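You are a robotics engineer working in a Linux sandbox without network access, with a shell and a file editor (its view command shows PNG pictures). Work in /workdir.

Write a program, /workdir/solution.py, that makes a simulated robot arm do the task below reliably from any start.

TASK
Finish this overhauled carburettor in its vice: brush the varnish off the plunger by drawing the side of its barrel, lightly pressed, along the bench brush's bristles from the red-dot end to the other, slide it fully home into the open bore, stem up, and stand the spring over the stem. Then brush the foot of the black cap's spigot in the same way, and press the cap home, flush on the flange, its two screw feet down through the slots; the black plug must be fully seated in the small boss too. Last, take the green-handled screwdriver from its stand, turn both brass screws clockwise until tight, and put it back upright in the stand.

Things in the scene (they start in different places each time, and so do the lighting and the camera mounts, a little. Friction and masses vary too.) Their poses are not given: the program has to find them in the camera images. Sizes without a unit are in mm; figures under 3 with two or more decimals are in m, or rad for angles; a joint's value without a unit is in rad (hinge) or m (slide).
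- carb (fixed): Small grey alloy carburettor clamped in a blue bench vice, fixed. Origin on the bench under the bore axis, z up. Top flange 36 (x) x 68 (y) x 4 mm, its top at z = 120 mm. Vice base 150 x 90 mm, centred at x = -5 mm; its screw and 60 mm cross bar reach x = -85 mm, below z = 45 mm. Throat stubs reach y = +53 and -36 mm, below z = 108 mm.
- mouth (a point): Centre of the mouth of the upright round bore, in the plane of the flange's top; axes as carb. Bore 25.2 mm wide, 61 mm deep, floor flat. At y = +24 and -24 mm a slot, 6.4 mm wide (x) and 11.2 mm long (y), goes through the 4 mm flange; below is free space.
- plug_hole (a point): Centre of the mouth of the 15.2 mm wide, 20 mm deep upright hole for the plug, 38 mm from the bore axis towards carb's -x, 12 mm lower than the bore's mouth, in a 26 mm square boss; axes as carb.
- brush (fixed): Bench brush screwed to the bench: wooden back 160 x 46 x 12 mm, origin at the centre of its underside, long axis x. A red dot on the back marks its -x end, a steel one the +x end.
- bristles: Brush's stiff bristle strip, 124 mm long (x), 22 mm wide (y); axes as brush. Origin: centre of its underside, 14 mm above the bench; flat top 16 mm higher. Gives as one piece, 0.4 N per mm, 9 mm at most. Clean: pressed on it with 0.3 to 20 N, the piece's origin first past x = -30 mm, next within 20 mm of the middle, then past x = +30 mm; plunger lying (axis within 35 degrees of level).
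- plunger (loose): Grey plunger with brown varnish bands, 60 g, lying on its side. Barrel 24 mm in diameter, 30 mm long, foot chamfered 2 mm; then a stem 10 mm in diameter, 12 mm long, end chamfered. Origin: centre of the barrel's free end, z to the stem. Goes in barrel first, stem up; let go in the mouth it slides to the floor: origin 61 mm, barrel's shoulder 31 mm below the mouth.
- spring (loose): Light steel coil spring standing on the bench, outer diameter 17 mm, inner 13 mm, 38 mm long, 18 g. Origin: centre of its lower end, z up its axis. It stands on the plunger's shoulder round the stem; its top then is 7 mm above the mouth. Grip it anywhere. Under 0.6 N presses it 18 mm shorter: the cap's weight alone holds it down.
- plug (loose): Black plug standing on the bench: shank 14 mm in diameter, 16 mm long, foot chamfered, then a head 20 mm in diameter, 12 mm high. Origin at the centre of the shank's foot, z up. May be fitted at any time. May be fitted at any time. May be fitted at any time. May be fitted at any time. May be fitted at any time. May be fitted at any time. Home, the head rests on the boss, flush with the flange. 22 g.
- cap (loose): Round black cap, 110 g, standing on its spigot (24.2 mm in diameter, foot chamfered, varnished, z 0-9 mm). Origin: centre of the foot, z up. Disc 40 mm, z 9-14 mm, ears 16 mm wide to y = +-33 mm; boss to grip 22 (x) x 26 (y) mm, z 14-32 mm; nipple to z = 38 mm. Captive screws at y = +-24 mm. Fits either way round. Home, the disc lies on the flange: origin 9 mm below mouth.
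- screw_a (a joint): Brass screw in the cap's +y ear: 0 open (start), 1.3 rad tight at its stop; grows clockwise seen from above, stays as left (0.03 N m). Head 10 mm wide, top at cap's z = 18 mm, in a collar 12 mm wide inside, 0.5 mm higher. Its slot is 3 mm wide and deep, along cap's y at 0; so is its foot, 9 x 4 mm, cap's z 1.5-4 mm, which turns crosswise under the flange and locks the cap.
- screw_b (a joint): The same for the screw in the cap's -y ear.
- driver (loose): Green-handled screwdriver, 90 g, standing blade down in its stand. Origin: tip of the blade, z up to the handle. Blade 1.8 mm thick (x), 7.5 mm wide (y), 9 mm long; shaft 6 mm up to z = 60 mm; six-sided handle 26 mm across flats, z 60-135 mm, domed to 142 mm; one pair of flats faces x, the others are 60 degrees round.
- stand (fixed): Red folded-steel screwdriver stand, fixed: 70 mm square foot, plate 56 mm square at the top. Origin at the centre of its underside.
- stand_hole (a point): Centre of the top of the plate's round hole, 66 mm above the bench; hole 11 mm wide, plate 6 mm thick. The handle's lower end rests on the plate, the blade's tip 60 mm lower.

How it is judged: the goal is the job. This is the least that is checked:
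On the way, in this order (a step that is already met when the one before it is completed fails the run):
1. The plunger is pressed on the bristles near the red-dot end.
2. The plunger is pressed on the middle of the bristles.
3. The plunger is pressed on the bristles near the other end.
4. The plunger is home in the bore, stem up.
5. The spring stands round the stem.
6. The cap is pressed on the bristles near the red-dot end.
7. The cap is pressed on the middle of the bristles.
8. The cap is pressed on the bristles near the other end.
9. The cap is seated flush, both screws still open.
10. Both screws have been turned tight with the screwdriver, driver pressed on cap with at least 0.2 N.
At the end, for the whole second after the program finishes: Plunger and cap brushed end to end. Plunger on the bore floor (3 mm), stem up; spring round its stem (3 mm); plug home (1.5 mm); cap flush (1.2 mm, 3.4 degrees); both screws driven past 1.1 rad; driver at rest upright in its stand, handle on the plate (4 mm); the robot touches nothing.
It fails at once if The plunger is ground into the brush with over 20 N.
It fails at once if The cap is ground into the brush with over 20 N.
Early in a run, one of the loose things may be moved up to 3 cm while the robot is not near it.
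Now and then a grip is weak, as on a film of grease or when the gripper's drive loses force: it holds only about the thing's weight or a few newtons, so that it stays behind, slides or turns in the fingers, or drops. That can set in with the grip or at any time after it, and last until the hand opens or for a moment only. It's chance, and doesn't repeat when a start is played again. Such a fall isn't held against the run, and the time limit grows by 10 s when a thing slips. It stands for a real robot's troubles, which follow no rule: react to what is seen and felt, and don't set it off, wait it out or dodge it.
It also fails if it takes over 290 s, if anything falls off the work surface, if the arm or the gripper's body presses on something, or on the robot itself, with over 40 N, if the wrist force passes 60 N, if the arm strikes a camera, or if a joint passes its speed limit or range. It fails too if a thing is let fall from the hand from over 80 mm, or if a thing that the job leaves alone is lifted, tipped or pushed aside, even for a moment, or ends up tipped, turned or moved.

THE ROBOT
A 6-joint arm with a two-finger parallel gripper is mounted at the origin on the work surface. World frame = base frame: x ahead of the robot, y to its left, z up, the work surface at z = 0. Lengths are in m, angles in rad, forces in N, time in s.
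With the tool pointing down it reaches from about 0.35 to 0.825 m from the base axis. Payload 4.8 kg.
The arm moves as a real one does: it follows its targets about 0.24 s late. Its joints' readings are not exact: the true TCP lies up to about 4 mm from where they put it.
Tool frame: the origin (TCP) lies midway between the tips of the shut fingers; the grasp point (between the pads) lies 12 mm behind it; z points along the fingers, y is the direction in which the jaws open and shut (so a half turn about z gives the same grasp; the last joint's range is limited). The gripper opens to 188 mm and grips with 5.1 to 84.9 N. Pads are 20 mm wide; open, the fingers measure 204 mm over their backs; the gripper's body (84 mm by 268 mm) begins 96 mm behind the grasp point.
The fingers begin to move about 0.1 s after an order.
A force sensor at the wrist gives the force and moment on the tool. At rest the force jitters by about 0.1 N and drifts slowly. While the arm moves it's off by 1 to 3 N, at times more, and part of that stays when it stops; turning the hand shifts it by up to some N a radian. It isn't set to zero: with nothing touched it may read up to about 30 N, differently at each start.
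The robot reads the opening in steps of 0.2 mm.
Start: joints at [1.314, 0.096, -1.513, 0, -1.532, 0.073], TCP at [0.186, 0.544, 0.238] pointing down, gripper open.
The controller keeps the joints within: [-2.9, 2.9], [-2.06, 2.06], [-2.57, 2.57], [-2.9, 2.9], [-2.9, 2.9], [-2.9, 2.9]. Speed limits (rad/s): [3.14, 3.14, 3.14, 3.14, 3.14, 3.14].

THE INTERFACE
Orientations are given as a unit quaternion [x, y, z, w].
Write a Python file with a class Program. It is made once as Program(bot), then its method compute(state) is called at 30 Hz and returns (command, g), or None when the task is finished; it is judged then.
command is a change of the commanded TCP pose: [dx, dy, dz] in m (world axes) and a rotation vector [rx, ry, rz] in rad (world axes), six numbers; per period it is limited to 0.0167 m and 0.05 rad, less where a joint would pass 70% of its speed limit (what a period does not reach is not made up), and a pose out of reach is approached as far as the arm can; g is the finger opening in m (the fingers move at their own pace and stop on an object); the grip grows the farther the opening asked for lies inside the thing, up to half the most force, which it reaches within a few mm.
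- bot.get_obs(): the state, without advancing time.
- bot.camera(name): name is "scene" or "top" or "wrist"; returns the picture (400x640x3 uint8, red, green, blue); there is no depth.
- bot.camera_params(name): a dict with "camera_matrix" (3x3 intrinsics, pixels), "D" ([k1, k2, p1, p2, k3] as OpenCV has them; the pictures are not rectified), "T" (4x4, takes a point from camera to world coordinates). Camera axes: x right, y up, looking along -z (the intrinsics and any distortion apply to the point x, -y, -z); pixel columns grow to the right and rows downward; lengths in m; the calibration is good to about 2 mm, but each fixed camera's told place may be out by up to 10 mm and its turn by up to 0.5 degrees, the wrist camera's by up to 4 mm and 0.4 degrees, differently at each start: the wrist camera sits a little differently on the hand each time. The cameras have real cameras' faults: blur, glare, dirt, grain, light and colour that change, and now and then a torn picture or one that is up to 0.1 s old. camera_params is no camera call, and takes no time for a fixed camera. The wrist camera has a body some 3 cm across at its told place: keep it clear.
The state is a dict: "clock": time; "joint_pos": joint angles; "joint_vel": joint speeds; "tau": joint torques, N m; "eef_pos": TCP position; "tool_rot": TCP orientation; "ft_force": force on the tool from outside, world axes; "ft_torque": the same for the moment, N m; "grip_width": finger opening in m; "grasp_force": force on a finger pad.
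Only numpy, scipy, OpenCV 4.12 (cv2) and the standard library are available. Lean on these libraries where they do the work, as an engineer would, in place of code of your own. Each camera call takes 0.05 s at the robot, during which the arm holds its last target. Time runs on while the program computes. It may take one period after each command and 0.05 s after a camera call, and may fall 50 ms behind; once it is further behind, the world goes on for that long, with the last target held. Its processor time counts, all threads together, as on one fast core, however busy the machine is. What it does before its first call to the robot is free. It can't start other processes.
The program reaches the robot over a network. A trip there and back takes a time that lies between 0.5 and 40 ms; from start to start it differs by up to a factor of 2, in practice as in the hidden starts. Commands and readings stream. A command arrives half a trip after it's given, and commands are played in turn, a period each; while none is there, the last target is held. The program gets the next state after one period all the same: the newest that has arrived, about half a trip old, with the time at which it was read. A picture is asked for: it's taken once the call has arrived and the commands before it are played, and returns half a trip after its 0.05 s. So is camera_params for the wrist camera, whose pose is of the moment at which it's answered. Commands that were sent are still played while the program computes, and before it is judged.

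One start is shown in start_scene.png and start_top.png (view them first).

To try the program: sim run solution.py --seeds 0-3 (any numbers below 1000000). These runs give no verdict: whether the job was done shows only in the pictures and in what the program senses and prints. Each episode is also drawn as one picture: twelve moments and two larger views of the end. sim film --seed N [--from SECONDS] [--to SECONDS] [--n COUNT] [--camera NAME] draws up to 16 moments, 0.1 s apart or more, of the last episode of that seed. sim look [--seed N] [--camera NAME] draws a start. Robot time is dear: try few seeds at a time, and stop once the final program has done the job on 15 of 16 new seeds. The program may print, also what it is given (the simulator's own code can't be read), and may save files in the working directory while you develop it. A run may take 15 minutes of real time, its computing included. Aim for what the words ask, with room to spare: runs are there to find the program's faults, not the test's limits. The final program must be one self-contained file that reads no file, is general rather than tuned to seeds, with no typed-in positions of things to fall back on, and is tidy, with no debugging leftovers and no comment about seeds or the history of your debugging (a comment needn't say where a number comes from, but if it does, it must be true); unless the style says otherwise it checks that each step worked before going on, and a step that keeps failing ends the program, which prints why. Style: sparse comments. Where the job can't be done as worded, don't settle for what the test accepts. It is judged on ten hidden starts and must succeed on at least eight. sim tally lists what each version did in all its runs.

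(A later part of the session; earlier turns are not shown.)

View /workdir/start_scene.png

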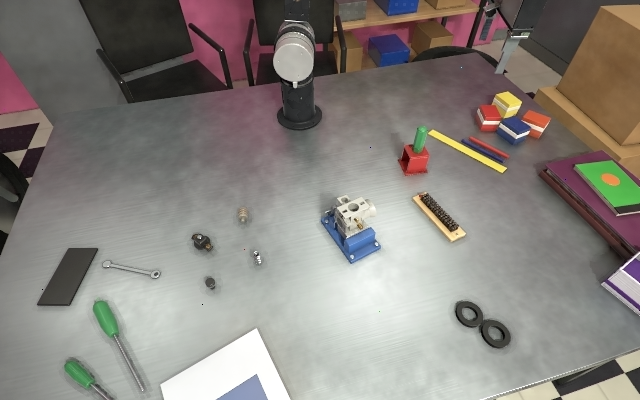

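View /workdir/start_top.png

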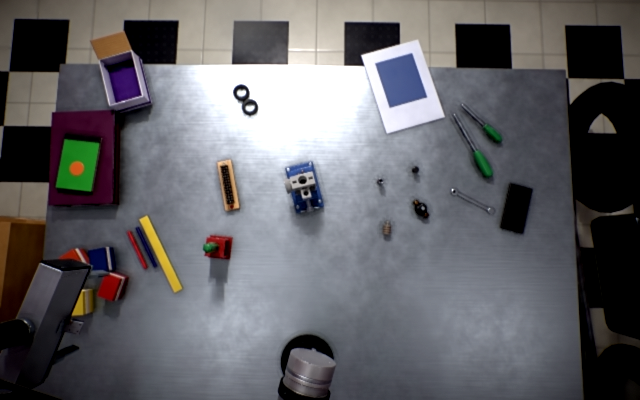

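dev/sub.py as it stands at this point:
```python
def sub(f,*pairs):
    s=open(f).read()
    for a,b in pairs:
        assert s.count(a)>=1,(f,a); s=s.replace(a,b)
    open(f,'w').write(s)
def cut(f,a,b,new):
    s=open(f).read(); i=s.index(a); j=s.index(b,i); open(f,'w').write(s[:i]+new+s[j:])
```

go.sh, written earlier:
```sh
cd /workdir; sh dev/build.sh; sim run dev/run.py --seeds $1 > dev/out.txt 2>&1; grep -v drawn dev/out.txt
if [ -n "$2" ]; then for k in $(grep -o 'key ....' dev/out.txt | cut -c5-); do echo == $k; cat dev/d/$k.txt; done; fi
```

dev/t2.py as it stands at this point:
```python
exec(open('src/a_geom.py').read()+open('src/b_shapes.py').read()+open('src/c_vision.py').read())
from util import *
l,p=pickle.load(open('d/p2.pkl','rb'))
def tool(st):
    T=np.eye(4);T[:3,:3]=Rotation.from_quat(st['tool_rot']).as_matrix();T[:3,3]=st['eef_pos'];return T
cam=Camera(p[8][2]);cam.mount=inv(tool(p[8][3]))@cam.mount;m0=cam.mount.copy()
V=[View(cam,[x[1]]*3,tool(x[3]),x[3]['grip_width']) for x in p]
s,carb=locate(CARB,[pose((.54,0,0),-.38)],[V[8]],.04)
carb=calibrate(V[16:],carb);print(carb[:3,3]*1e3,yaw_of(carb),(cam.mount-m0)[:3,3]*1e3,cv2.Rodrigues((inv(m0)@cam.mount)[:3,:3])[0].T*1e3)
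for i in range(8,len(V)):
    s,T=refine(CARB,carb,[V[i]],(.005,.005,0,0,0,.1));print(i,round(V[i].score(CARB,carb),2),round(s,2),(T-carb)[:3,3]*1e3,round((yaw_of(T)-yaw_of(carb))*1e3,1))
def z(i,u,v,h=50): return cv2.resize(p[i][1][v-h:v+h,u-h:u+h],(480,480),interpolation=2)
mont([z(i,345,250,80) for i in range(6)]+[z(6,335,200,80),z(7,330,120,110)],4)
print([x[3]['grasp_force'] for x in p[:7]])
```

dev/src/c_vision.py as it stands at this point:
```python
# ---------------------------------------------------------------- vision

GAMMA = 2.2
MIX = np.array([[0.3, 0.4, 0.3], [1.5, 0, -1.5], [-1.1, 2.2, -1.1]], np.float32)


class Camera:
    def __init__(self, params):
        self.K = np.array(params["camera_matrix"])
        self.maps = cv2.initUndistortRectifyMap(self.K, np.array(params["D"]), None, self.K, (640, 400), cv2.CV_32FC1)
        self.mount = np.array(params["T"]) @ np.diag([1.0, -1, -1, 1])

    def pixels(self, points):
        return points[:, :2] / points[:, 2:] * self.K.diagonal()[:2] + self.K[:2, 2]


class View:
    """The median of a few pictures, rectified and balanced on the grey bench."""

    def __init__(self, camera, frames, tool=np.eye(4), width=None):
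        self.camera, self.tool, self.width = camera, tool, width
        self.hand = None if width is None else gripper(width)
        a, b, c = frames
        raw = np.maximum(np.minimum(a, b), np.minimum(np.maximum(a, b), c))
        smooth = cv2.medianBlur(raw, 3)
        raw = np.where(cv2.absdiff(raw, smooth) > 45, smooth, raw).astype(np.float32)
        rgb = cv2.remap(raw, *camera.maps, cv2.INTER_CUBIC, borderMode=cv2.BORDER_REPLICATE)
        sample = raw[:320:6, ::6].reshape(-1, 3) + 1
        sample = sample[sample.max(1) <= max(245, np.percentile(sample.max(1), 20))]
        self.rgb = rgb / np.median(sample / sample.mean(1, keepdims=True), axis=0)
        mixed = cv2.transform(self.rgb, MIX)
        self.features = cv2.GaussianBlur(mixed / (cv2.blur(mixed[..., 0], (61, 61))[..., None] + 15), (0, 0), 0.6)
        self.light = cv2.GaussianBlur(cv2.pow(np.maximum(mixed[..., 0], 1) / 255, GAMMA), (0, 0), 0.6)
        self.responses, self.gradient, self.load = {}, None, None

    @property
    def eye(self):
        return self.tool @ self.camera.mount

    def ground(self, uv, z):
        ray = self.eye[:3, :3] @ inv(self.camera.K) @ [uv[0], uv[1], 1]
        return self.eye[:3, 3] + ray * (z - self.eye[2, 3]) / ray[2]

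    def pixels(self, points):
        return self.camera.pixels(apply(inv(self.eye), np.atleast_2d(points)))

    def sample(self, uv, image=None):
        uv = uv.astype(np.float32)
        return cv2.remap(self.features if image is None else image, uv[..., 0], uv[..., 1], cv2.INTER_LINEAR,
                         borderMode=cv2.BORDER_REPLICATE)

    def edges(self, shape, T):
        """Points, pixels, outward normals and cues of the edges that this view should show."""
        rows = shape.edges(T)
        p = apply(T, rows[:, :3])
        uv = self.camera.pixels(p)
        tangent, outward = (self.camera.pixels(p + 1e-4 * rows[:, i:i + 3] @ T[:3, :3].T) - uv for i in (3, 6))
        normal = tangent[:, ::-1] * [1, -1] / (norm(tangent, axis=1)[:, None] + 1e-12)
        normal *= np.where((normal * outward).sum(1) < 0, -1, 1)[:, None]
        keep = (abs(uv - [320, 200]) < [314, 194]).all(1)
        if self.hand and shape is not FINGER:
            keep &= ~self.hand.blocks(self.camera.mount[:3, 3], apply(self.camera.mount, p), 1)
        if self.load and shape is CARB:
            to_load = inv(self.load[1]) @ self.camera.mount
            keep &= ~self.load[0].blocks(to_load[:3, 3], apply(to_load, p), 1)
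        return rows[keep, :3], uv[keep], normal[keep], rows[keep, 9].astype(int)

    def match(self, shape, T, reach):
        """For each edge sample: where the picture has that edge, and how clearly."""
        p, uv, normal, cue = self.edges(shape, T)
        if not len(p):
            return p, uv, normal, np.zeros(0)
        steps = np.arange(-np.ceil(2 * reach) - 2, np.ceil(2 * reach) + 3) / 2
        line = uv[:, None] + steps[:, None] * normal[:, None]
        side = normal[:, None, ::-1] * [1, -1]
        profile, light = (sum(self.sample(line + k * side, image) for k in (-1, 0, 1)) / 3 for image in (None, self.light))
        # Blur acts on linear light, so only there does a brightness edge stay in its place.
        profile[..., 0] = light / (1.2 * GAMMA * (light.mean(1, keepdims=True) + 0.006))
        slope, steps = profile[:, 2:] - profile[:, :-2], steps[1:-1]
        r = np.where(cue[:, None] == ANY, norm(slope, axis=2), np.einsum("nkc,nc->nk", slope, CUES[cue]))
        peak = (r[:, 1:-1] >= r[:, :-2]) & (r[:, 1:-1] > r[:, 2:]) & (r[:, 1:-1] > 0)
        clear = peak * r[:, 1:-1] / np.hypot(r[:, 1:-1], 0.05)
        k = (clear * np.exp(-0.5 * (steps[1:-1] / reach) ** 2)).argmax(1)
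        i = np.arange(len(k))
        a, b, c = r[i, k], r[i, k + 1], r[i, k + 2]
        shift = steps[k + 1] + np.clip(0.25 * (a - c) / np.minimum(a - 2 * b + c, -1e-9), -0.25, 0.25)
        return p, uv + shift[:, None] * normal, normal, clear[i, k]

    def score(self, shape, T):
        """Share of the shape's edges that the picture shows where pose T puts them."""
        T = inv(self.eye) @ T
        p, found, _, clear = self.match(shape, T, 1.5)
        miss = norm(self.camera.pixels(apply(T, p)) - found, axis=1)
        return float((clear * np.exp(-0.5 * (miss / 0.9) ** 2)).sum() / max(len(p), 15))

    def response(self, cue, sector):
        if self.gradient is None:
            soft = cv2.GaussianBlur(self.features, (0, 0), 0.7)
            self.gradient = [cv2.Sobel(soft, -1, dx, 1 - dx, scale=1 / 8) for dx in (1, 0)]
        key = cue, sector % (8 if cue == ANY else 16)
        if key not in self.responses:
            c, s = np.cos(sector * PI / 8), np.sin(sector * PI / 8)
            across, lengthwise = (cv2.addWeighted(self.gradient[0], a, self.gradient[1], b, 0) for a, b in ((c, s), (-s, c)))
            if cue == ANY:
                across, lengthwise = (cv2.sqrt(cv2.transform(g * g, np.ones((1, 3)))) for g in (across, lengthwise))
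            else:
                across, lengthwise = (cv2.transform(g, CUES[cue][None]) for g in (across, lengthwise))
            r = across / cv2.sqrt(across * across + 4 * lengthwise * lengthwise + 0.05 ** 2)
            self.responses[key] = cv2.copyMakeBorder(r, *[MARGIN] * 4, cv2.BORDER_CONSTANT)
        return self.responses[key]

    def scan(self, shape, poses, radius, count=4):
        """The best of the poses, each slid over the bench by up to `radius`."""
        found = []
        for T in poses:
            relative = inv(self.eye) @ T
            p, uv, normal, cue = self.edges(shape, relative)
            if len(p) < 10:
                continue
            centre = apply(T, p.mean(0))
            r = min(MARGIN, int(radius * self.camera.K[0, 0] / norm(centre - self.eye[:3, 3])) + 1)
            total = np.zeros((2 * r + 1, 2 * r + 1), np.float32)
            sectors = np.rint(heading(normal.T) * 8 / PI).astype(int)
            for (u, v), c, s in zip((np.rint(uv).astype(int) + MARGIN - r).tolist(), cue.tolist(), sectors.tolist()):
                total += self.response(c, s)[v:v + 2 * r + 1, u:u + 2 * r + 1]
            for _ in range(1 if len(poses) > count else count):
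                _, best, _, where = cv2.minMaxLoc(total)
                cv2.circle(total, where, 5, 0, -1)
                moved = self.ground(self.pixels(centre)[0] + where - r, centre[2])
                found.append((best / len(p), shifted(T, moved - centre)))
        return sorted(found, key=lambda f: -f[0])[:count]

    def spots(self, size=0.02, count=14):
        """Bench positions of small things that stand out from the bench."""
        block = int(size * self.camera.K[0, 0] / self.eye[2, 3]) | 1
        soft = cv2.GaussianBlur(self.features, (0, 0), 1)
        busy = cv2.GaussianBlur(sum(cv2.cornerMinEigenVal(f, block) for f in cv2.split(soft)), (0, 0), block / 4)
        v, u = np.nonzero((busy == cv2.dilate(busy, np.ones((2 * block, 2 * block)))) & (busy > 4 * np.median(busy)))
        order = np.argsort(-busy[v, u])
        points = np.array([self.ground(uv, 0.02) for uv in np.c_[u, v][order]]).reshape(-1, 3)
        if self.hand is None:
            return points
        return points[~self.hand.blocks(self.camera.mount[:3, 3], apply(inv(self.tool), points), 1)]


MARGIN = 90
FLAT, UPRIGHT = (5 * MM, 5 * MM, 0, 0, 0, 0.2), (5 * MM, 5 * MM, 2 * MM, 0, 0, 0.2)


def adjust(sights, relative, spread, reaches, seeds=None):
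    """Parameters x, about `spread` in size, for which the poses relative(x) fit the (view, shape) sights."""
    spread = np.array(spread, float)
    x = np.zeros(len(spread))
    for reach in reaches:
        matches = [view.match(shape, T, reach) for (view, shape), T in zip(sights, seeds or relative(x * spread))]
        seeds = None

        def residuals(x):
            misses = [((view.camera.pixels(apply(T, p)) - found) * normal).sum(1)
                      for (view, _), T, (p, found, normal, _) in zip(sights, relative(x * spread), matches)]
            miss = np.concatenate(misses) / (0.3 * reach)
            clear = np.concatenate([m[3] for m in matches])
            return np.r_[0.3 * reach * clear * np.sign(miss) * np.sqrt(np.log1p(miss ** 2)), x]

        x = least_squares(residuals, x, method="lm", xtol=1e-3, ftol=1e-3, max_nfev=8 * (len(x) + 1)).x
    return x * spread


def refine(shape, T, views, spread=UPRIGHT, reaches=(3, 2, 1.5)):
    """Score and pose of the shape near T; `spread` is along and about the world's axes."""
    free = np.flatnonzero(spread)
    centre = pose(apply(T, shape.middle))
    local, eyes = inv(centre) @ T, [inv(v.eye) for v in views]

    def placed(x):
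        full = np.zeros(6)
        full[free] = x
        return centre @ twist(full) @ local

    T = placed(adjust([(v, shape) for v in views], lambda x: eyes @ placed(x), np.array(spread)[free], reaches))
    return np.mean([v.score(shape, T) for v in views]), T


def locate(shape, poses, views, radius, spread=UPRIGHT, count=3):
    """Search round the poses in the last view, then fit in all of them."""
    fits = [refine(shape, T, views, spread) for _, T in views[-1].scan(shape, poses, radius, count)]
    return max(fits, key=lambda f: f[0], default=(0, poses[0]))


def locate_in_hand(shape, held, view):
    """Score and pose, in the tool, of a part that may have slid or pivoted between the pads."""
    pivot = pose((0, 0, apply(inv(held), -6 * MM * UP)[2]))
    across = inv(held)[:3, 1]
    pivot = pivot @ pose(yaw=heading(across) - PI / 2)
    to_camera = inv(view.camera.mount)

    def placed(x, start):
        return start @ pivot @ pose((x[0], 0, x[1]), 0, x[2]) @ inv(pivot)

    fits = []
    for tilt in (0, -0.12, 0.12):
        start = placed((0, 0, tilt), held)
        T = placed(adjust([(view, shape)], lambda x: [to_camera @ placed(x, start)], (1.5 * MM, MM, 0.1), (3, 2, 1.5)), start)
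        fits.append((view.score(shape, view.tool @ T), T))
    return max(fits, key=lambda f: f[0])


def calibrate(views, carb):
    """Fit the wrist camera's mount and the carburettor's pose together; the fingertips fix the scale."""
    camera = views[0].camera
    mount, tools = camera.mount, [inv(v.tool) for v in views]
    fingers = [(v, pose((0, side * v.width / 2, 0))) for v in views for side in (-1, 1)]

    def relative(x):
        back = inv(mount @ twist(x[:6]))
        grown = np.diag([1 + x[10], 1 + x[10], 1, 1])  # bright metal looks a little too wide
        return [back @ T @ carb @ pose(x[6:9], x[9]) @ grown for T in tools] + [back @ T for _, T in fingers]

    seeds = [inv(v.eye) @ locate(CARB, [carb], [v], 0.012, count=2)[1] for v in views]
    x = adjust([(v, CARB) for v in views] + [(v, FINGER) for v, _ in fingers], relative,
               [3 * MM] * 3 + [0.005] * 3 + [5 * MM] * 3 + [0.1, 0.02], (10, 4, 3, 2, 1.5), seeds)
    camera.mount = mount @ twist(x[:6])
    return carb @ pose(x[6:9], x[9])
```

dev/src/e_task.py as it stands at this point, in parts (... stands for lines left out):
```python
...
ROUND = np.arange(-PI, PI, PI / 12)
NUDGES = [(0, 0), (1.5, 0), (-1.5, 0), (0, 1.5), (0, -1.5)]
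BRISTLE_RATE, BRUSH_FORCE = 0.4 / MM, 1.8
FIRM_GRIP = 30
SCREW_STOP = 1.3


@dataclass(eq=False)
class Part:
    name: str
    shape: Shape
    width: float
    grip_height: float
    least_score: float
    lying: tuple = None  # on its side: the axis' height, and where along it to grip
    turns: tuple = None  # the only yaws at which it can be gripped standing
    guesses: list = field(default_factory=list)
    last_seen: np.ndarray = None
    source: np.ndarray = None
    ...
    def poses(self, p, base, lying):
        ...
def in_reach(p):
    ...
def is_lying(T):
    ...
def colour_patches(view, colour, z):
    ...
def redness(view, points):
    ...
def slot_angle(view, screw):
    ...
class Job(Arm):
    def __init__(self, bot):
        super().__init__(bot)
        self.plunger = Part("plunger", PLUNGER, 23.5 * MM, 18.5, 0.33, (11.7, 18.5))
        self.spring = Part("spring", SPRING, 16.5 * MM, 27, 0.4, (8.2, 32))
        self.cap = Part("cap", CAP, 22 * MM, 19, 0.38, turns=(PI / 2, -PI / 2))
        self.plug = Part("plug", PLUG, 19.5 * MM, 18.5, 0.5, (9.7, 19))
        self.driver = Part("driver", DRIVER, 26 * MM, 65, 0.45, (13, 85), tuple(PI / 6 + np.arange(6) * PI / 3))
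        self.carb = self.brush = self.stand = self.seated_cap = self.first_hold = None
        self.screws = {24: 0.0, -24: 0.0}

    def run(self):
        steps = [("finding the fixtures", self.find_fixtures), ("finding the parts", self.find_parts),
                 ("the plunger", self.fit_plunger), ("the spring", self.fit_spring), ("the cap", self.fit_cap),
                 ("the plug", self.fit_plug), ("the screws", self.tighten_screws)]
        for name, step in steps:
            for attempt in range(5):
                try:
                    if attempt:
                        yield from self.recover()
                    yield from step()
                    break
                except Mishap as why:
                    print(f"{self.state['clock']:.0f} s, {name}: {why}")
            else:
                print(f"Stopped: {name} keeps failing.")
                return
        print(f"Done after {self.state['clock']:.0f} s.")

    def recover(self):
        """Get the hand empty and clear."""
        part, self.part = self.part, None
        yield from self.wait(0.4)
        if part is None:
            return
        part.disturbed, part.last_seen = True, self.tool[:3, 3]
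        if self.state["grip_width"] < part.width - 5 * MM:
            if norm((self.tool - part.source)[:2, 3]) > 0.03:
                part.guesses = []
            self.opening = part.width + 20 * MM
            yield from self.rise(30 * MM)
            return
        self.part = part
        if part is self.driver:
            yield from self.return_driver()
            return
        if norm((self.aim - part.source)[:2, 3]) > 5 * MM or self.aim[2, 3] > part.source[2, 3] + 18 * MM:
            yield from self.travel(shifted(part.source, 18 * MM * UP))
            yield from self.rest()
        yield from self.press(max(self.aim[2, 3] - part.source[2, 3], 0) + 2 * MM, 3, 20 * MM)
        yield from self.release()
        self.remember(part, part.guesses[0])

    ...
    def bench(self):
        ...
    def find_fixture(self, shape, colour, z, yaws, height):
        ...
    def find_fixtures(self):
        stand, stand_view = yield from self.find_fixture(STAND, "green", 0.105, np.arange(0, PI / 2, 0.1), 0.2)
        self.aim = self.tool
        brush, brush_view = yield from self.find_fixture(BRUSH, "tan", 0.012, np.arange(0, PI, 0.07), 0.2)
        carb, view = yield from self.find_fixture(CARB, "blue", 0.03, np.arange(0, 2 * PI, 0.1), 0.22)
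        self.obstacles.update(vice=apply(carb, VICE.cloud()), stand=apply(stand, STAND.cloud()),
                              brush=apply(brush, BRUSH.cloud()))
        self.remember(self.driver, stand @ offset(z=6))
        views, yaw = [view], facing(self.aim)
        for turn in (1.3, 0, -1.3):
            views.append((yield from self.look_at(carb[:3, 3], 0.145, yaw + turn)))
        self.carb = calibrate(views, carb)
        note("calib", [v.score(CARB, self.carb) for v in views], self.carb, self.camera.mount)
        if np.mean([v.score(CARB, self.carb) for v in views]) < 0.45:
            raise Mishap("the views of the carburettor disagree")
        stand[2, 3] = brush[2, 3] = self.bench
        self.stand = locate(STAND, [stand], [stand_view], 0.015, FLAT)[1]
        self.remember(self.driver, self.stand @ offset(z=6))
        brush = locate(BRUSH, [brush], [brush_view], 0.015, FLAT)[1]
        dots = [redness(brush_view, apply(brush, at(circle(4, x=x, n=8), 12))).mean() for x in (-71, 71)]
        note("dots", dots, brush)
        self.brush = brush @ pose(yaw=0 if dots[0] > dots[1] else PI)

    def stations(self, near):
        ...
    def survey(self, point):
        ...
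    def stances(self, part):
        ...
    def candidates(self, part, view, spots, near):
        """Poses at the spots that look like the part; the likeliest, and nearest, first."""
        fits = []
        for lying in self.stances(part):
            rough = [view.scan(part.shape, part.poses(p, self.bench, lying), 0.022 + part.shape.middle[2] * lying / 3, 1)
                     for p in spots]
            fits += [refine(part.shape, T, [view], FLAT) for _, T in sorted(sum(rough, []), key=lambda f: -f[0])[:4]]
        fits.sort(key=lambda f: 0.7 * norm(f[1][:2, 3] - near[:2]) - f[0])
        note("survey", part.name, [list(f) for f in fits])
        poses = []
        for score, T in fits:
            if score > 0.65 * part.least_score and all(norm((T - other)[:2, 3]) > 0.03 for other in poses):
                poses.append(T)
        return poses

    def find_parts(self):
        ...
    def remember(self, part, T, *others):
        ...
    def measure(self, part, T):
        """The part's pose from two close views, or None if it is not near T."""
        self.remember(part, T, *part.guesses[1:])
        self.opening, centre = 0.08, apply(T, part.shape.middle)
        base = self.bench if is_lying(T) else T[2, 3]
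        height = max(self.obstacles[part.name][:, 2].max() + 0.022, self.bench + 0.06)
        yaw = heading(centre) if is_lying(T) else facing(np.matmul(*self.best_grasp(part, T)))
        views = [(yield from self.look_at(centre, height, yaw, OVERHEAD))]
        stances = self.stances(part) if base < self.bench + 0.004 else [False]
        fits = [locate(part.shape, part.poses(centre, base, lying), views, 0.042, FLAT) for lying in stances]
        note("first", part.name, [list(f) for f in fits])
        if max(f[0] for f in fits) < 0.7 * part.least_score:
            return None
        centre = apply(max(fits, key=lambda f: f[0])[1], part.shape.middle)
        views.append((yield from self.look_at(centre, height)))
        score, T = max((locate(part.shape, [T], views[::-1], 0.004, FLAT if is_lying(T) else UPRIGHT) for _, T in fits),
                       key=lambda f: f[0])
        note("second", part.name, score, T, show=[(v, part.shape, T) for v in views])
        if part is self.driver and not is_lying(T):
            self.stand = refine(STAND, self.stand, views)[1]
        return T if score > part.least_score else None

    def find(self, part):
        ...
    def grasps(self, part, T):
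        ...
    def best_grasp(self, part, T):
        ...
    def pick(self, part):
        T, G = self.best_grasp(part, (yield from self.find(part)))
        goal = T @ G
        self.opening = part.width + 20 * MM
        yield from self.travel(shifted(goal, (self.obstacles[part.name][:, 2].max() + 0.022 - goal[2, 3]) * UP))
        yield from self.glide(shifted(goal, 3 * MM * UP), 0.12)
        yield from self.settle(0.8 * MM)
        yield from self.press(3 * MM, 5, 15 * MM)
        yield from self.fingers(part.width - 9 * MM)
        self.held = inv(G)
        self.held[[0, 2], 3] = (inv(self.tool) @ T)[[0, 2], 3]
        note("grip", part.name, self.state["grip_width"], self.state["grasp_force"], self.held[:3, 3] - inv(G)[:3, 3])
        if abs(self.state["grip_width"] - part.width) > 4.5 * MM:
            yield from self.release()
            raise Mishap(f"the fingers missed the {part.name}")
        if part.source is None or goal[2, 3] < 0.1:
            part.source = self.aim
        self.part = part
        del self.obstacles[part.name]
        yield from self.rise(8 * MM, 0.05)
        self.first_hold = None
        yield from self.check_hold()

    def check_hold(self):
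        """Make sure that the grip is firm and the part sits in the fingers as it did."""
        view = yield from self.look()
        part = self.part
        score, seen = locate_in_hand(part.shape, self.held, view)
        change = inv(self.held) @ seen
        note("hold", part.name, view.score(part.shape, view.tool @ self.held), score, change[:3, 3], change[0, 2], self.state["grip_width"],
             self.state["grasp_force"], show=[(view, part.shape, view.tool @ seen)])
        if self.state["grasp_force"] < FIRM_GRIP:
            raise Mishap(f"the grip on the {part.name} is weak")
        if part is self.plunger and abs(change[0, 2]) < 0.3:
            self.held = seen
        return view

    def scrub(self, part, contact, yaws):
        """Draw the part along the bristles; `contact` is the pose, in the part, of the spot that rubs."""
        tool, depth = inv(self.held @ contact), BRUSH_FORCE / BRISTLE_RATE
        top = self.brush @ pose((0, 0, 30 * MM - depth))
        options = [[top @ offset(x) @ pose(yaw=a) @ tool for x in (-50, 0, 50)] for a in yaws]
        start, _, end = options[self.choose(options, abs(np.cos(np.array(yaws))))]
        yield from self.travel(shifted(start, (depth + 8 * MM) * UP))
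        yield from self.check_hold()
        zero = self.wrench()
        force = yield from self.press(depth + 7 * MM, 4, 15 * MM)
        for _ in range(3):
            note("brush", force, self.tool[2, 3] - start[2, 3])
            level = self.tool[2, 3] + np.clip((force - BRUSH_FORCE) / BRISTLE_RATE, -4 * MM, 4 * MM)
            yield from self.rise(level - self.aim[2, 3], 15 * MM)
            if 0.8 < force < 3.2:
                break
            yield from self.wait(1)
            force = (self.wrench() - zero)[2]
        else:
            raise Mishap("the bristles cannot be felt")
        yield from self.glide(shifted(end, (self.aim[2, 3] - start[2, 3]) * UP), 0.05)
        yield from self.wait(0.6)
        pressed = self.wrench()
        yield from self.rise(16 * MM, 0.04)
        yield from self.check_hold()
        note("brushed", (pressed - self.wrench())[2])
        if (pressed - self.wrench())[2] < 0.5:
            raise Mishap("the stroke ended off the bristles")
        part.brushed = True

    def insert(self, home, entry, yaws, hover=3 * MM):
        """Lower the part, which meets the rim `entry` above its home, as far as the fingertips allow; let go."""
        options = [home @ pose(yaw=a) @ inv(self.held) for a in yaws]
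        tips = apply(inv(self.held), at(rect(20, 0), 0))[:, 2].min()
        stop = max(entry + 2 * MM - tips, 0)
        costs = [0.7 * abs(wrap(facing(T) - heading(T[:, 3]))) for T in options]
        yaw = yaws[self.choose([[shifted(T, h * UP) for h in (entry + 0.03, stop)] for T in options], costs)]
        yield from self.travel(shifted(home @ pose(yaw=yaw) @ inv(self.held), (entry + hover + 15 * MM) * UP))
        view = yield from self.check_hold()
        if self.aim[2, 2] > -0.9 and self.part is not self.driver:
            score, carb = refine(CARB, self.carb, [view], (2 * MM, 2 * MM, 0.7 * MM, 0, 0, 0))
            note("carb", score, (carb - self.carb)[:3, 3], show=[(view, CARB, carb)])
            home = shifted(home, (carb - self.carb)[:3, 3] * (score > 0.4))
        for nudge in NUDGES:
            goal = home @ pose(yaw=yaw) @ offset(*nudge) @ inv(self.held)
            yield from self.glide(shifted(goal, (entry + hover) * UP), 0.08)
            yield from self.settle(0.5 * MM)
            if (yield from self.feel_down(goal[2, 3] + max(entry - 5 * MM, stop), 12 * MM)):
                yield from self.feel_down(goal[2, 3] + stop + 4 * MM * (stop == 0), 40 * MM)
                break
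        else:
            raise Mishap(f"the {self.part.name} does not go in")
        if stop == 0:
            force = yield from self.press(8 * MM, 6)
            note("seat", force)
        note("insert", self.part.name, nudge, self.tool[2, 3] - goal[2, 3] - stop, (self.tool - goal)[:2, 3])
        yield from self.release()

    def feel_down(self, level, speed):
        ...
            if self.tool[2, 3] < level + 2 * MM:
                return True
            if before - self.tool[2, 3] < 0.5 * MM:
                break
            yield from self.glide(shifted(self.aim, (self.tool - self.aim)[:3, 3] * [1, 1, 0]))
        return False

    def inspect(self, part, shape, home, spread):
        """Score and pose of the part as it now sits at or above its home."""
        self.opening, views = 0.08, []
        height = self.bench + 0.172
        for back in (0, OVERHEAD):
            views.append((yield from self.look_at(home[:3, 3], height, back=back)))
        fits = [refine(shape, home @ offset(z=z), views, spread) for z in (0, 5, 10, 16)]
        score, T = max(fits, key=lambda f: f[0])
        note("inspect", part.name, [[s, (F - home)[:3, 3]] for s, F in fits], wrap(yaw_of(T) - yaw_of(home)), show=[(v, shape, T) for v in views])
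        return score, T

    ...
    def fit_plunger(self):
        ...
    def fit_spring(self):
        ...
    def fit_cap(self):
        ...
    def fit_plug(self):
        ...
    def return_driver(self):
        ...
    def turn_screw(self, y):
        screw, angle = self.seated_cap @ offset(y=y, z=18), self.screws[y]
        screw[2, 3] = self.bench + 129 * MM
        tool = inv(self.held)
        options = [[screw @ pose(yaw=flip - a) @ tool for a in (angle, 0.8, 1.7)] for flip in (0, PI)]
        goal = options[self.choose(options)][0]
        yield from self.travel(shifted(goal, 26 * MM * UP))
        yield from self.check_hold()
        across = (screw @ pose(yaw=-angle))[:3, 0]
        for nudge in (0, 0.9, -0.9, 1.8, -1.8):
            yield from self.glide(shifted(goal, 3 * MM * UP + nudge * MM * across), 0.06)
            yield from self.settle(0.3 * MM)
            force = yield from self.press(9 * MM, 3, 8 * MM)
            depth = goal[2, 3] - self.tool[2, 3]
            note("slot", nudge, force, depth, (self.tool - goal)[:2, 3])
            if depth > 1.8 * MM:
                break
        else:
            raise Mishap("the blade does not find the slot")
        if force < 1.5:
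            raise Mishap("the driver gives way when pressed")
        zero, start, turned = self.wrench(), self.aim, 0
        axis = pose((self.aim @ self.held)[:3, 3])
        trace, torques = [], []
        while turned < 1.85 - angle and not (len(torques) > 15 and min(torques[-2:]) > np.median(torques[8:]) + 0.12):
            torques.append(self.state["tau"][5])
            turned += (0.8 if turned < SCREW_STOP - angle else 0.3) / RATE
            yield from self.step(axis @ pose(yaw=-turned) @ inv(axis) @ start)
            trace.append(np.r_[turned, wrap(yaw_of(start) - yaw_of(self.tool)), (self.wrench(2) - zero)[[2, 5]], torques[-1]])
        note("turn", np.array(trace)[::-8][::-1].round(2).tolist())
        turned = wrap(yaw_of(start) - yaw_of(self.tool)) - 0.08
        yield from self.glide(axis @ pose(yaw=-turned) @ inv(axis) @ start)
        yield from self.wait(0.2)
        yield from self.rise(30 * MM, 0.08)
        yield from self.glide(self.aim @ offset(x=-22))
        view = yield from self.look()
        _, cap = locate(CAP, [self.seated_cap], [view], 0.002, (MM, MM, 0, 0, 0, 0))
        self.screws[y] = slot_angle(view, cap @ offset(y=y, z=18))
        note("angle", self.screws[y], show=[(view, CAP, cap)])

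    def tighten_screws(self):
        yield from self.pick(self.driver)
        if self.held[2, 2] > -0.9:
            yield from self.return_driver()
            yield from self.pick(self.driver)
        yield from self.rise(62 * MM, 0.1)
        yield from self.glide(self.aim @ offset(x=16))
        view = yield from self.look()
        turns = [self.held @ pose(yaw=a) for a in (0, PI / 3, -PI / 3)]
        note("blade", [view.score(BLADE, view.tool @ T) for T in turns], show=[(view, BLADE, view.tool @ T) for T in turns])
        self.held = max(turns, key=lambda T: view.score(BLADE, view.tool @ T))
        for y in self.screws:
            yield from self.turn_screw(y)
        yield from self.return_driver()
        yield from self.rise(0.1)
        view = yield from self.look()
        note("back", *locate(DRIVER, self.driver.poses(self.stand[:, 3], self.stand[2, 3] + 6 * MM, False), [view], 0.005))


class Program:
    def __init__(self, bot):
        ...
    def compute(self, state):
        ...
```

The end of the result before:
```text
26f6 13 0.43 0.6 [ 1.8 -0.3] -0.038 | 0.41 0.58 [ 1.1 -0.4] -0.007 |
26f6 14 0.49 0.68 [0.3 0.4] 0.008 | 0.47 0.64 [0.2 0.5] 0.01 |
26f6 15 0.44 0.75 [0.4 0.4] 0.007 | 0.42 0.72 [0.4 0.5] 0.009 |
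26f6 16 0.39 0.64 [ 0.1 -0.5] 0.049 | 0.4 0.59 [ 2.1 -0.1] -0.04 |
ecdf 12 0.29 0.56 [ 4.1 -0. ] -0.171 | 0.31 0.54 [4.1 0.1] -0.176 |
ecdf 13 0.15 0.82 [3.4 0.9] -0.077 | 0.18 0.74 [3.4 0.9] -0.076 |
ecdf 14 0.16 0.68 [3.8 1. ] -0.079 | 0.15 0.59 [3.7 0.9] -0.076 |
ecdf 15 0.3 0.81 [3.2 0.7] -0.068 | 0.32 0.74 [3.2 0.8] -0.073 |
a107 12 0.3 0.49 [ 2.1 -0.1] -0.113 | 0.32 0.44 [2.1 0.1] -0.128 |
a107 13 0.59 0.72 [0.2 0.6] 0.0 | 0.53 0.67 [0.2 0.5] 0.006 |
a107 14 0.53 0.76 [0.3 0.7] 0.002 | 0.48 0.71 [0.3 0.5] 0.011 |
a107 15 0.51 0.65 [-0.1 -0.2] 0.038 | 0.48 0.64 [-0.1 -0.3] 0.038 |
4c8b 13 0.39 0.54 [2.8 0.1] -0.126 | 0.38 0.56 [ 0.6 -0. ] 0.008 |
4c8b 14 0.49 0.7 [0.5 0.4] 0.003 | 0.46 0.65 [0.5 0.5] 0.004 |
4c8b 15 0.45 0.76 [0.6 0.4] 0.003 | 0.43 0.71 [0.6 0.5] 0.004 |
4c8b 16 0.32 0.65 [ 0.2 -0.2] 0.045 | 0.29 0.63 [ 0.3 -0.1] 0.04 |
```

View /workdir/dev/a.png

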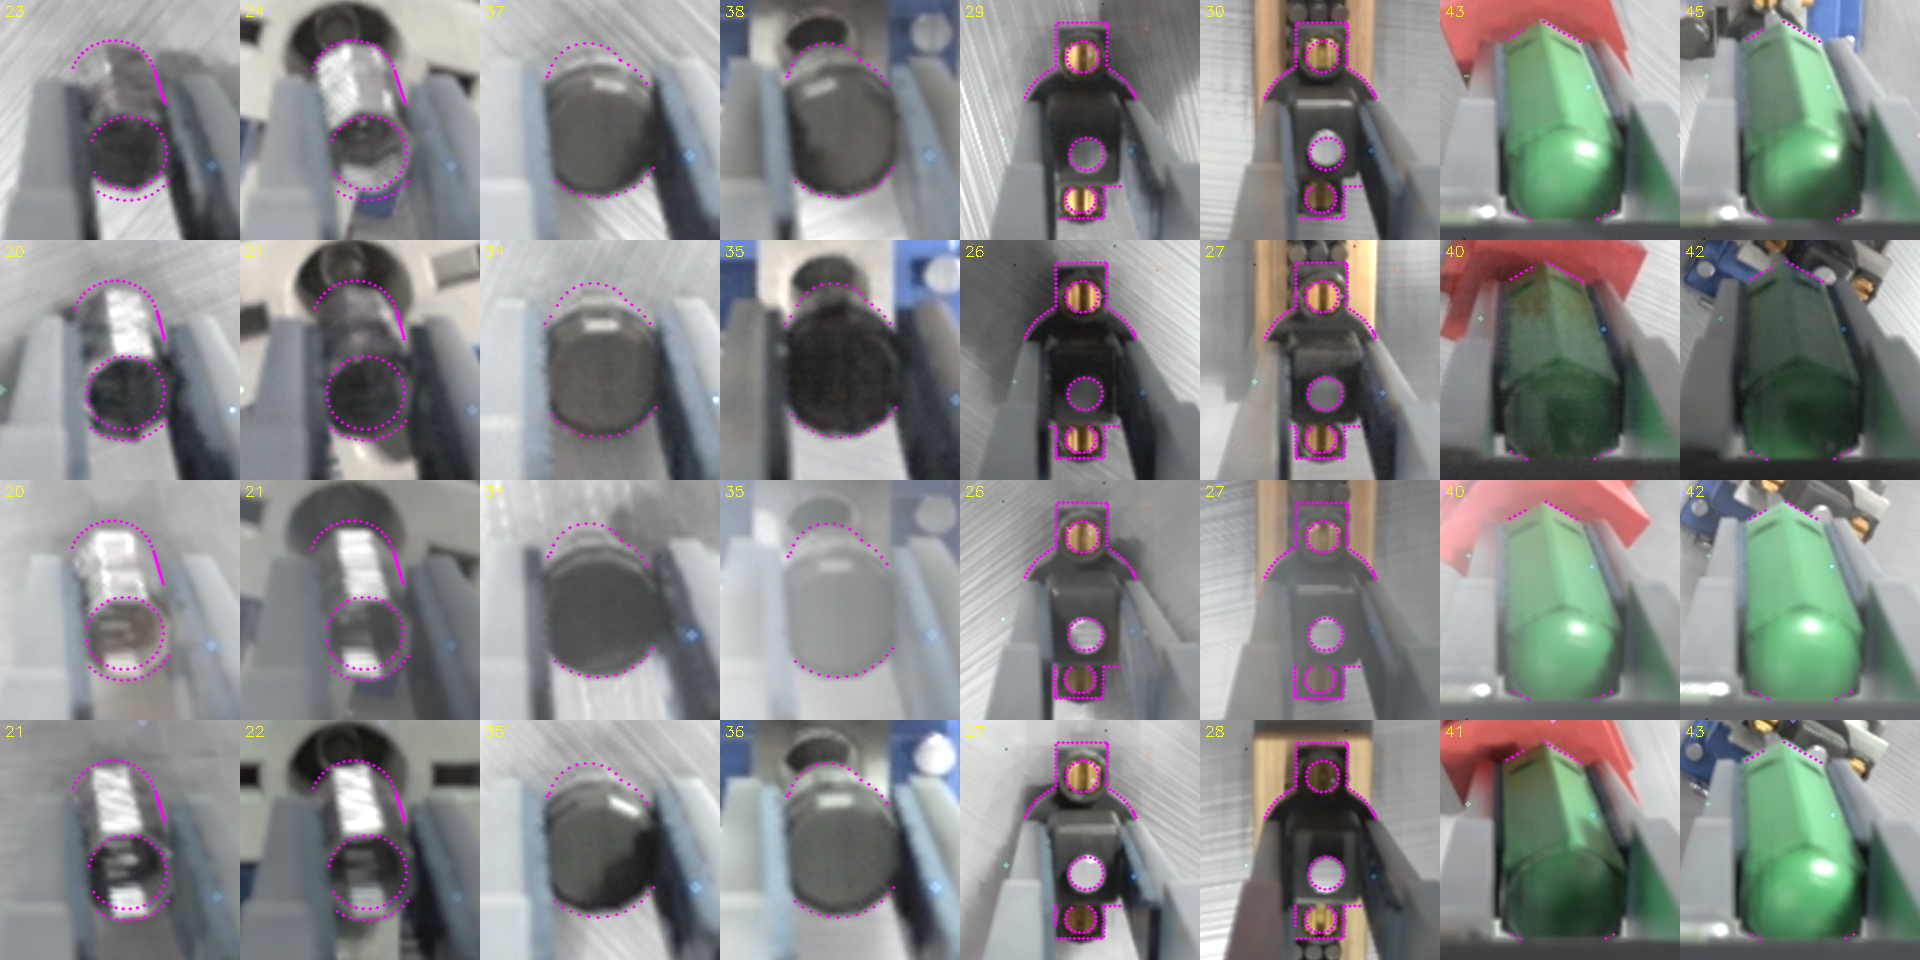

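```bash
cd /workdir/dev; python3 - <<'E'
from sub import *
cut('src/b_shapes.py','PLUNGER = ','FINGER = ','''

def plunger_body(step):
    return (Shape(step).solid((circle(20), 0), (circle(23.6), 2), (circle(23.6), 30), cue=ANY)
            .solid((circle(10), 30), (circle(10), 40.5), (circle(7), 42), cue=ANY))


PLUNGER, HELD_PLUNGER = plunger_body(1.5), plunger_body(1).loop(circle(23.3), 30)
for band in (7.7, 14.7, 22.3):
    PLUNGER.loop(circle(23.7), band - 1.6, WARM, -UP).loop(circle(23.7), band + 1.6, WARM, UP)
STEM = Shape(0.8).loop(circle(9.5), 41)
SPRING = Shape(1.2).prism(circle(16.4), 0, 38, ANY).loop(circle(12.6), 38, DARK).loop(circle(12.6), 0, DARK)
SPRING_TOP = Shape(1).loop(circle(16.4), 38, BRIGHT).loop(circle(12.6), 38, DARK)
PLUG = Shape().solid((circle(10), 0), (circle(14), 2), (circle(14), 16), cue=DARK).prism(circle(19.7), 16, 28, DARK)
PLUG_HEAD = Shape(1).prism(circle(19.7), 16, 28, DARK)
CAP = (Shape().prism(circle(24.2), 0, 9, DARK).prism(circle(39.6), 9, 14, DARK).prism(rect(16, 66), 9, 14, DARK)
       .prism(rect(21.5, 25.5), 14, 32, DARK).prism(circle(10), 32, 38).loop(circle(10.2), 38, BRIGHT)
       .loop(circle(10, y=24), 18, BRASS).loop(circle(10, y=-24), 18, BRASS))
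SCREW_HEAD = Shape(0.6).loop(circle(10), 0, BRASS)
DRIVER, HELD_DRIVER = (Shape(step).solid((HEXAGON, 60), (HEXAGON, 135), (circle(16), 140.5), (circle(4), 142), cue=GREEN)
                       .prism(circle(6, n=8), 0, 60) for step in (2, 1))
HELD_DRIVER.loop(HEXAGON, 135)
BLADE = Shape(0.5).prism(rect(1.8, 7.5), 0, 9, NOT_RED).prism(circle(6), 9, 60).prism(HEXAGON * 1.03, 60, 135)
''')
sub('src/b_shapes.py',("RED)\n\n\ndef plunger","RED)\n\n\ndef plunger"))
sub('src/c_vision.py',("if self.load and shape is CARB:","if self.load and shape in (CARB, SCREW_HEAD):"),
("    def response(","""    def in_sight(self, shape, T):
        T = inv(self.eye) @ T
        return len(self.edges(shape, T)[0]) > 0.8 * len(shape.edges(T))

    def response("""),("def spots(self, size=0.02, count=14)","def spots(self, size=0.02)"))
cut('src/c_vision.py',"    fits = []\n    for tilt in","def calibrate",'''    fits = []
    for slide, tilt in ((0, 0), (0, -0.12), (0, 0.12), (0, -0.3), (0, 0.3), (-4, 0), (4, 0), (-9, 0), (9, 0)):
        start = placed((0, slide * MM, tilt), held)
        x = adjust([(view, shape)], lambda x: [to_camera @ placed(x, start)], (1.5 * MM, MM, 0.1), (3, 1.5))
        T = placed(x, start)
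        fits.append((view.score(shape, view.tool @ T) - 0.25 * abs(tilt) - 0.012 * abs(slide), T))
    return max(fits, key=lambda f: f[0])


''')
f='src/e_task.py'
sub(f,("    shape: Shape\n","    shape: Shape\n    held_shape: Shape\n"),('PLUNGER, 23.5','PLUNGER, HELD_PLUNGER, 23.5'),('SPRING, 16.5','SPRING, SPRING, 16.5'),('CAP, 22 *','CAP, CAP, 22 *'),('PLUG, 19.5','PLUG, PLUG_HEAD, 19.5'),
('DRIVER, 26 * MM, 65, 0.45, (13, 85), ','DRIVER, HELD_DRIVER, 26 * MM, 65, 0.45, (13, 85),\n                           '),
(" = self.seated_cap = self.first_hold = None"," = None"),("        self.first_hold = None\n",""),
("""        for turn in (1.3, 0, -1.3):
            views.append((yield from self.look_at(carb[:3, 3], 0.145, yaw + turn)))""","""        for turn, back in ((1.3, 0), (0, OVERHEAD), (-1.3, 0)):
            views.append((yield from self.look_at(carb[:3, 3], 0.145, yaw + turn, back)))"""),
("            fits += [refine(part.shape, T, [view], FLAT) for _, T in sorted(sum(rough, []), key=lambda f: -f[0])[:4]]",
"""            rough = [T for _, T in sorted(sum(rough, []), key=lambda f: -f[0]) if view.in_sight(part.shape, T)]
            fits += [refine(part.shape, T, [view], FLAT) for T in rough[:4]]"""),
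("stances = self.stances(part) if base < self.bench + 0.004 else [False]","on_bench = base < self.bench + 0.004\n        stances = self.stances(part) if on_bench else [False]"),
("""max((locate(part.shape, [T], views[::-1], 0.004, FLAT if is_lying(T) else UPRIGHT) for _, T in fits),
                       key=lambda f: f[0])""","""max((locate(part.shape, [T], views[::-1], 0.004, spread) for _, T in fits), key=lambda f: f[0])"""),
("        views.append((yield from self.look_at(centre, height)))\n","        views.append((yield from self.look_at(centre, height)))\n        spread = FLAT if on_bench or part is self.driver else UPRIGHT\n"),
("refine(STAND, self.stand, views)","refine(STAND, self.stand, views, FLAT)"),
("        yield from self.rise(8 * MM, 0.05)\n        yield from self.check_hold()","        yield from self.rise(15 * MM, 0.06)\n        yield from self.check_hold(trust=False)"),
("""            yield from self.return_driver()
            return""","""            yield from self.return_driver(strict=False)
            return"""),
("for attempt in range(5)","for attempt in range(6)"),
)
cut(f,"    def check_hold(","    def scrub(",'''    def check_hold(self, trust=True, strict=True):
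        """Make sure that the grip is firm and that the part has not moved in the fingers."""
        view, part = (yield from self.look()), self.part
        shape = part.held_shape
        score, seen = locate_in_hand(shape, self.held, view)
        points, expected, _, _ = view.edges(shape, inv(self.camera.mount) @ self.held)
        shift = norm(view.pixels(apply(view.tool @ seen, points)) - expected, axis=1).mean()
        as_gripped = refine(shape, view.tool @ self.held, [view], (0.3 * MM, 0.3 * MM, 0, 0, 0, 0), (1.5,))[0]
        slipped = shift > 2.5 and score > max(as_gripped + 0.15, 0.4)
        change = inv(self.held) @ seen
        note("hold", part.name, as_gripped, score, shift, change[:3, 3], np.arccos(min(change[2, 2], 1)), self.state["grasp_force"], show=[(view, shape, view.tool @ seen)])
        if part is self.plunger and score > 0.45 and shift < 6 and change[2, 2] > 0.97:
            slipped = False
            self.held = seen if trust else self.held
        elif slipped:
            self.held = seen
        if strict and self.state["grasp_force"] < FIRM_GRIP:
            raise Mishap(f"the grip on the {part.name} is weak")
        if strict and (slipped or max(score, as_gripped) < 0.2):
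            raise Mishap(f"the {part.name} has moved in the fingers")
        return view

''')
sub(f,("def insert(self, home, entry, yaws, hover=3 * MM):","def insert(self, home, entry, yaws, hover=3 * MM, strict=True):"),
('as far as the fingertips allow; let go."""','as far as the fingertips allow.\n\n        Lets go, and returns whether the part was felt to stop at its home.\n        """'),
("""        view = yield from self.check_hold()
        if self.aim[2, 2]""","""        view = yield from self.check_hold(strict=strict)
        if self.aim[2, 2]"""),
("""        if stop == 0:
            force = yield from self.press(8 * MM, 6)
            note("seat", force)
""","""        force = (yield from self.press(8.5 * MM, 6)) if stop == 0 else 0
        seated = force > 3 and abs(self.tool[2, 3] - goal[2, 3]) < 1.3 * MM
        note("seat", force, seated)
"""),
("""(self.tool - goal)[:2, 3])
        yield from self.release()
""","""(self.tool - goal)[:2, 3])
        yield from self.release()
        return seated
"""))
cut(f,"    def inspect(","class Program",'''    def inspect(self, home):
        """A slanting and an overhead view of a place on the carburettor."""
        self.opening, views = 0.08, []
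        for back in (0, OVERHEAD):
            views.append((yield from self.look_at(home[:3, 3], self.bench + 0.172, back=back)))
        return views

    def confirm(self, part, shape, home, play):
        """Check by eye that the part sits at its home; if not, it is to be picked up where it is."""
        views = yield from self.inspect(home)
        fits = [locate(shape, [home @ offset(z=z)], views, 0.004, (2 * MM, 2 * MM, 3 * MM, 0, 0, 0.05), 1) for z in (0, 6, 12)]
        score, T = max(fits, key=lambda f: f[0] - 8 * abs(f[1][2, 3] - home[2, 3]))
        note("inspect", part.name, [[s, (F - home)[:3, 3]] for s, F in fits], wrap(yaw_of(T) - yaw_of(home)), show=[(v, shape, T) for v in views])
        if score < 0.3:
            part.guesses, part.last_seen, part.disturbed = [], home[:3, 3], True
            raise Mishap(f"the {part.name} is not on the carburettor")
        self.remember(part, T)
        if norm((T - home)[:2, 3]) > play or T[2, 3] - home[2, 3] > 5 * MM:
            raise Mishap(f"the {part.name} is not home")

    def push_home(self, name, top):
        """Press with the shut fingertips on a part whose top belongs at the point `top`."""
        self.opening = 0.0
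        yield from self.travel(hand(top + 8 * MM * UP, facing(self.aim)))
        yield from self.settle(MM)
        force = yield from self.press(12 * MM, 10)
        proud = self.tool[2, 3] - top[2]
        note("push", force, proud)
        yield from self.rise(25 * MM)
        if force < 4 or proud > 1.8 * MM:
            raise Mishap(f"the {name} cannot be pressed home")

    # ---- the steps

    def plunger_is_home(self, home):
        slanting, overhead = yield from self.inspect(home)
        score, T = locate(STEM, [home], [overhead], 0.001, (0.7 * MM, 0.7 * MM, 0, 0, 0, 0), 1)
        heights = np.arange(0, 20, 1.0)
        scores = np.array([slanting.score(STEM, T @ offset(z=z)) for z in heights])
        note("stem", score, (T - home)[:2, 3], scores.round(2).tolist(), show=[(v, STEM, T) for v in (slanting, overhead)])
        return score > 0.25 and scores[heights > 5].max() < scores[heights < 4].max() + 0.35

    def fit_plunger(self):
        part, home = self.plunger, self.carb @ offset(z=59)
        lost_at_bore = part.brushed and not part.guesses and norm((part.last_seen - home[:3, 3])[:2]) < 0.04
        if lost_at_bore and (yield from self.plunger_is_home(home)):
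            return
        yield from self.pick(part)
        if not part.brushed:
            yield from self.scrub(part, pose((12 * MM, 0, 17 * MM), 0, -PI / 2), ROUND)
        yield from self.insert(home, 61 * MM, ROUND)
        part.guesses, part.last_seen, part.disturbed = [], home[:3, 3], True
        if not (yield from self.plunger_is_home(home)):
            raise Mishap("the plunger is not at the bottom of the bore")

    def fit(self, part, shape, home, play, place):
        """Pick, place and check a part, unless it fell into its place."""
        if not part.guesses and part.last_seen is not None and norm((part.last_seen - home[:3, 3])[:2]) < 0.03:
            yield from self.confirm(part, shape, home, play)
            return False
        yield from self.pick(part)
        seated = yield from place()
        yield from self.confirm(part, shape, home, play)
        return seated

    def fit_spring(self):
        home = self.carb @ offset(z=89)
        yield from self.fit(self.spring, SPRING_TOP, home, 2.8 * MM, lambda: self.insert(home, 31 * MM, ROUND))

    def fit_cap(self):
        home = self.carb @ offset(z=111)

        def place():
            if not self.cap.brushed:
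                yield from self.scrub(self.cap, np.eye(4), [0, PI, PI / 2, -PI / 2])
            return (yield from self.insert(home, 9 * MM, [0, PI], 10 * MM))

        if not (yield from self.fit(self.cap, CAP, home, 1.8 * MM, place)):
            yield from self.push_home("cap", home[:3, 3] + 38 * MM * UP)

    def fit_plug(self):
        home = self.carb @ offset(x=-38, z=92)

        def place():
            return self.insert(home, 16 * MM, [0, PI] if self.held[2, 2] < -0.9 else [0])

        if not (yield from self.fit(self.plug, PLUG_HEAD, home, 2 * MM, place)):
            yield from self.push_home("plug", home[:3, 3] + 28 * MM * UP)

    def return_driver(self, strict=True):
        home = self.stand @ offset(z=6)
        yaw = yaw_of(self.driver.source @ self.held) - yaw_of(home)
        yield from self.insert(home, 60 * MM, yaw + ROUND, strict=strict)
        self.remember(self.driver, self.tool @ self.held)
        self.driver.guesses = [pose(home[:3, 3], yaw_of(self.driver.guesses[0]))]

    def see_screw(self, y, view):
        """The screw head's pose; the cap has some play, so it is found anew each time."""
        screw = self.cap.guesses[0] @ offset(y=y, z=18)
        screw[2, 3] = self.bench + 129 * MM
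        score, T = locate(SCREW_HEAD, [screw], [view], 0.002, (MM, MM, 0, 0, 0, 0), 2)
        note("screw", score, (inv(screw) @ T)[:3, 3], slot_angle(view, T), show=[(view, SCREW_HEAD, T)])
        return T if score > 0.4 else screw

    def enter_slot(self, y):
        angle, tool = self.screws[y], inv(self.held)
        screw = self.carb @ offset(y=y, z=129)
        options = [[screw @ pose(yaw=flip - a) @ tool for a in (angle, 1.1, 2.2)] for flip in (0, PI)]
        goal = options[self.choose(options)][0]
        yield from self.travel(shifted(goal, 30 * MM * UP))
        view = yield from self.check_hold()
        goal = shifted(goal, (self.see_screw(y, view) - screw)[:3, 3])
        across = (screw @ pose(yaw=-angle))[:3, 0]
        for nudge in (0, 0.9, -0.9, 1.8, -1.8):
            yield from self.glide(shifted(goal, 2.5 * MM * UP + nudge * MM * across), 0.08)
            yield from self.settle(0.3 * MM)
            force = yield from self.press(9 * MM, 2.5, 9 * MM, 0.4)
            depth = goal[2, 3] - self.tool[2, 3]
            note("slot", nudge, force, depth, (self.tool - goal)[:2, 3])
            if depth > 1.7 * MM:
                if force < 1.5:
                    raise Mishap("the screwdriver gives way when it is pressed")
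                return
        raise Mishap("the blade does not find the slot")

    def turn_screw(self, y):
        """Turn clockwise, pressing lightly, until the last joint feels the stop."""
        start, axis = self.aim, pose((self.aim @ self.held)[:3, 3])
        floor, room = self.tool[2, 3], SCREW_STOP - self.screws[y]
        turned, torques, tight = 0.0, [], False
        zero, trace = self.wrench(), []
        while turned < room + 1 and not tight:
            turned += (0.9 if turned < room + 0.2 else 0.4) / RATE
            sunk = np.clip(self.tool[2, 3] - floor, -3 * MM, 0)
            yield from self.step(shifted(axis @ pose(yaw=-turned) @ inv(axis) @ start, sunk * UP))
            torques.append(self.state["tau"][5])
            tight = len(torques) > 14 and min(torques[-2:]) > np.median(torques[8:]) + 0.11
            trace.append(np.r_[turned, wrap(yaw_of(start) - yaw_of(self.tool)), sunk * 1e3, (self.wrench(2) - zero)[2], torques[-1]])
        note("turn", np.array(trace)[::-5][::-1].round(2).tolist())
        turned = wrap(yaw_of(start) - yaw_of(self.tool))
        yield from self.glide(axis @ pose(yaw=0.15 - turned) @ inv(axis) @ start)
        yield from self.wait(0.1)
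        yield from self.rise(32 * MM, 0.08)
        view = yield from self.check_hold(strict=False)
        angle = slot_angle(view, self.see_screw(y, view))
        self.screws[y] = SCREW_STOP if tight and turned > room and angle > 0.9 else min(max(angle, 0), SCREW_STOP - 0.05)

    def tighten_screws(self):
        driver = self.driver
        if min(self.screws.values()) < SCREW_STOP or not driver.guesses:
            yield from self.pick(driver)
            if self.held[2, 2] > -0.9:
                yield from self.return_driver()
                yield from self.pick(driver)
            yield from self.glide(self.aim @ offset(x=0, z=-56), 0.12)
            yield from self.glide(self.aim @ offset(x=16))
            view = yield from self.look()
            turns = [self.held @ pose(yaw=a) for a in (0, PI / 3, -PI / 3)]
            note("blade", [view.score(BLADE, view.tool @ T) for T in turns], show=[(view, BLADE, view.tool @ T) for T in turns])
            self.held = max(turns, key=lambda T: view.score(BLADE, view.tool @ T))
            for y in self.screws:
                for _ in range(3):
                    if self.screws[y] < SCREW_STOP:
                        yield from self.enter_slot(y)
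                        yield from self.turn_screw(y)
                if self.screws[y] < SCREW_STOP:
                    raise Mishap("a screw does not come tight")
            yield from self.return_driver(strict=False)
        self.opening = 0.08
        view = yield from self.look_at(self.stand[:3, 3], self.bench + 0.175)
        score, T = locate(DRIVER, driver.poses(self.stand[:, 3], self.bench + 6 * MM, False), [view], 0.004, FLAT)
        note("back", score, T)
        if score < driver.least_score:
            driver.guesses, driver.disturbed = [], True
            raise Mishap("the screwdriver is not upright in its stand")


''')
E
time sh go.sh 3-6 v | grep -v -E "survey|fixture|dots|feel"
```

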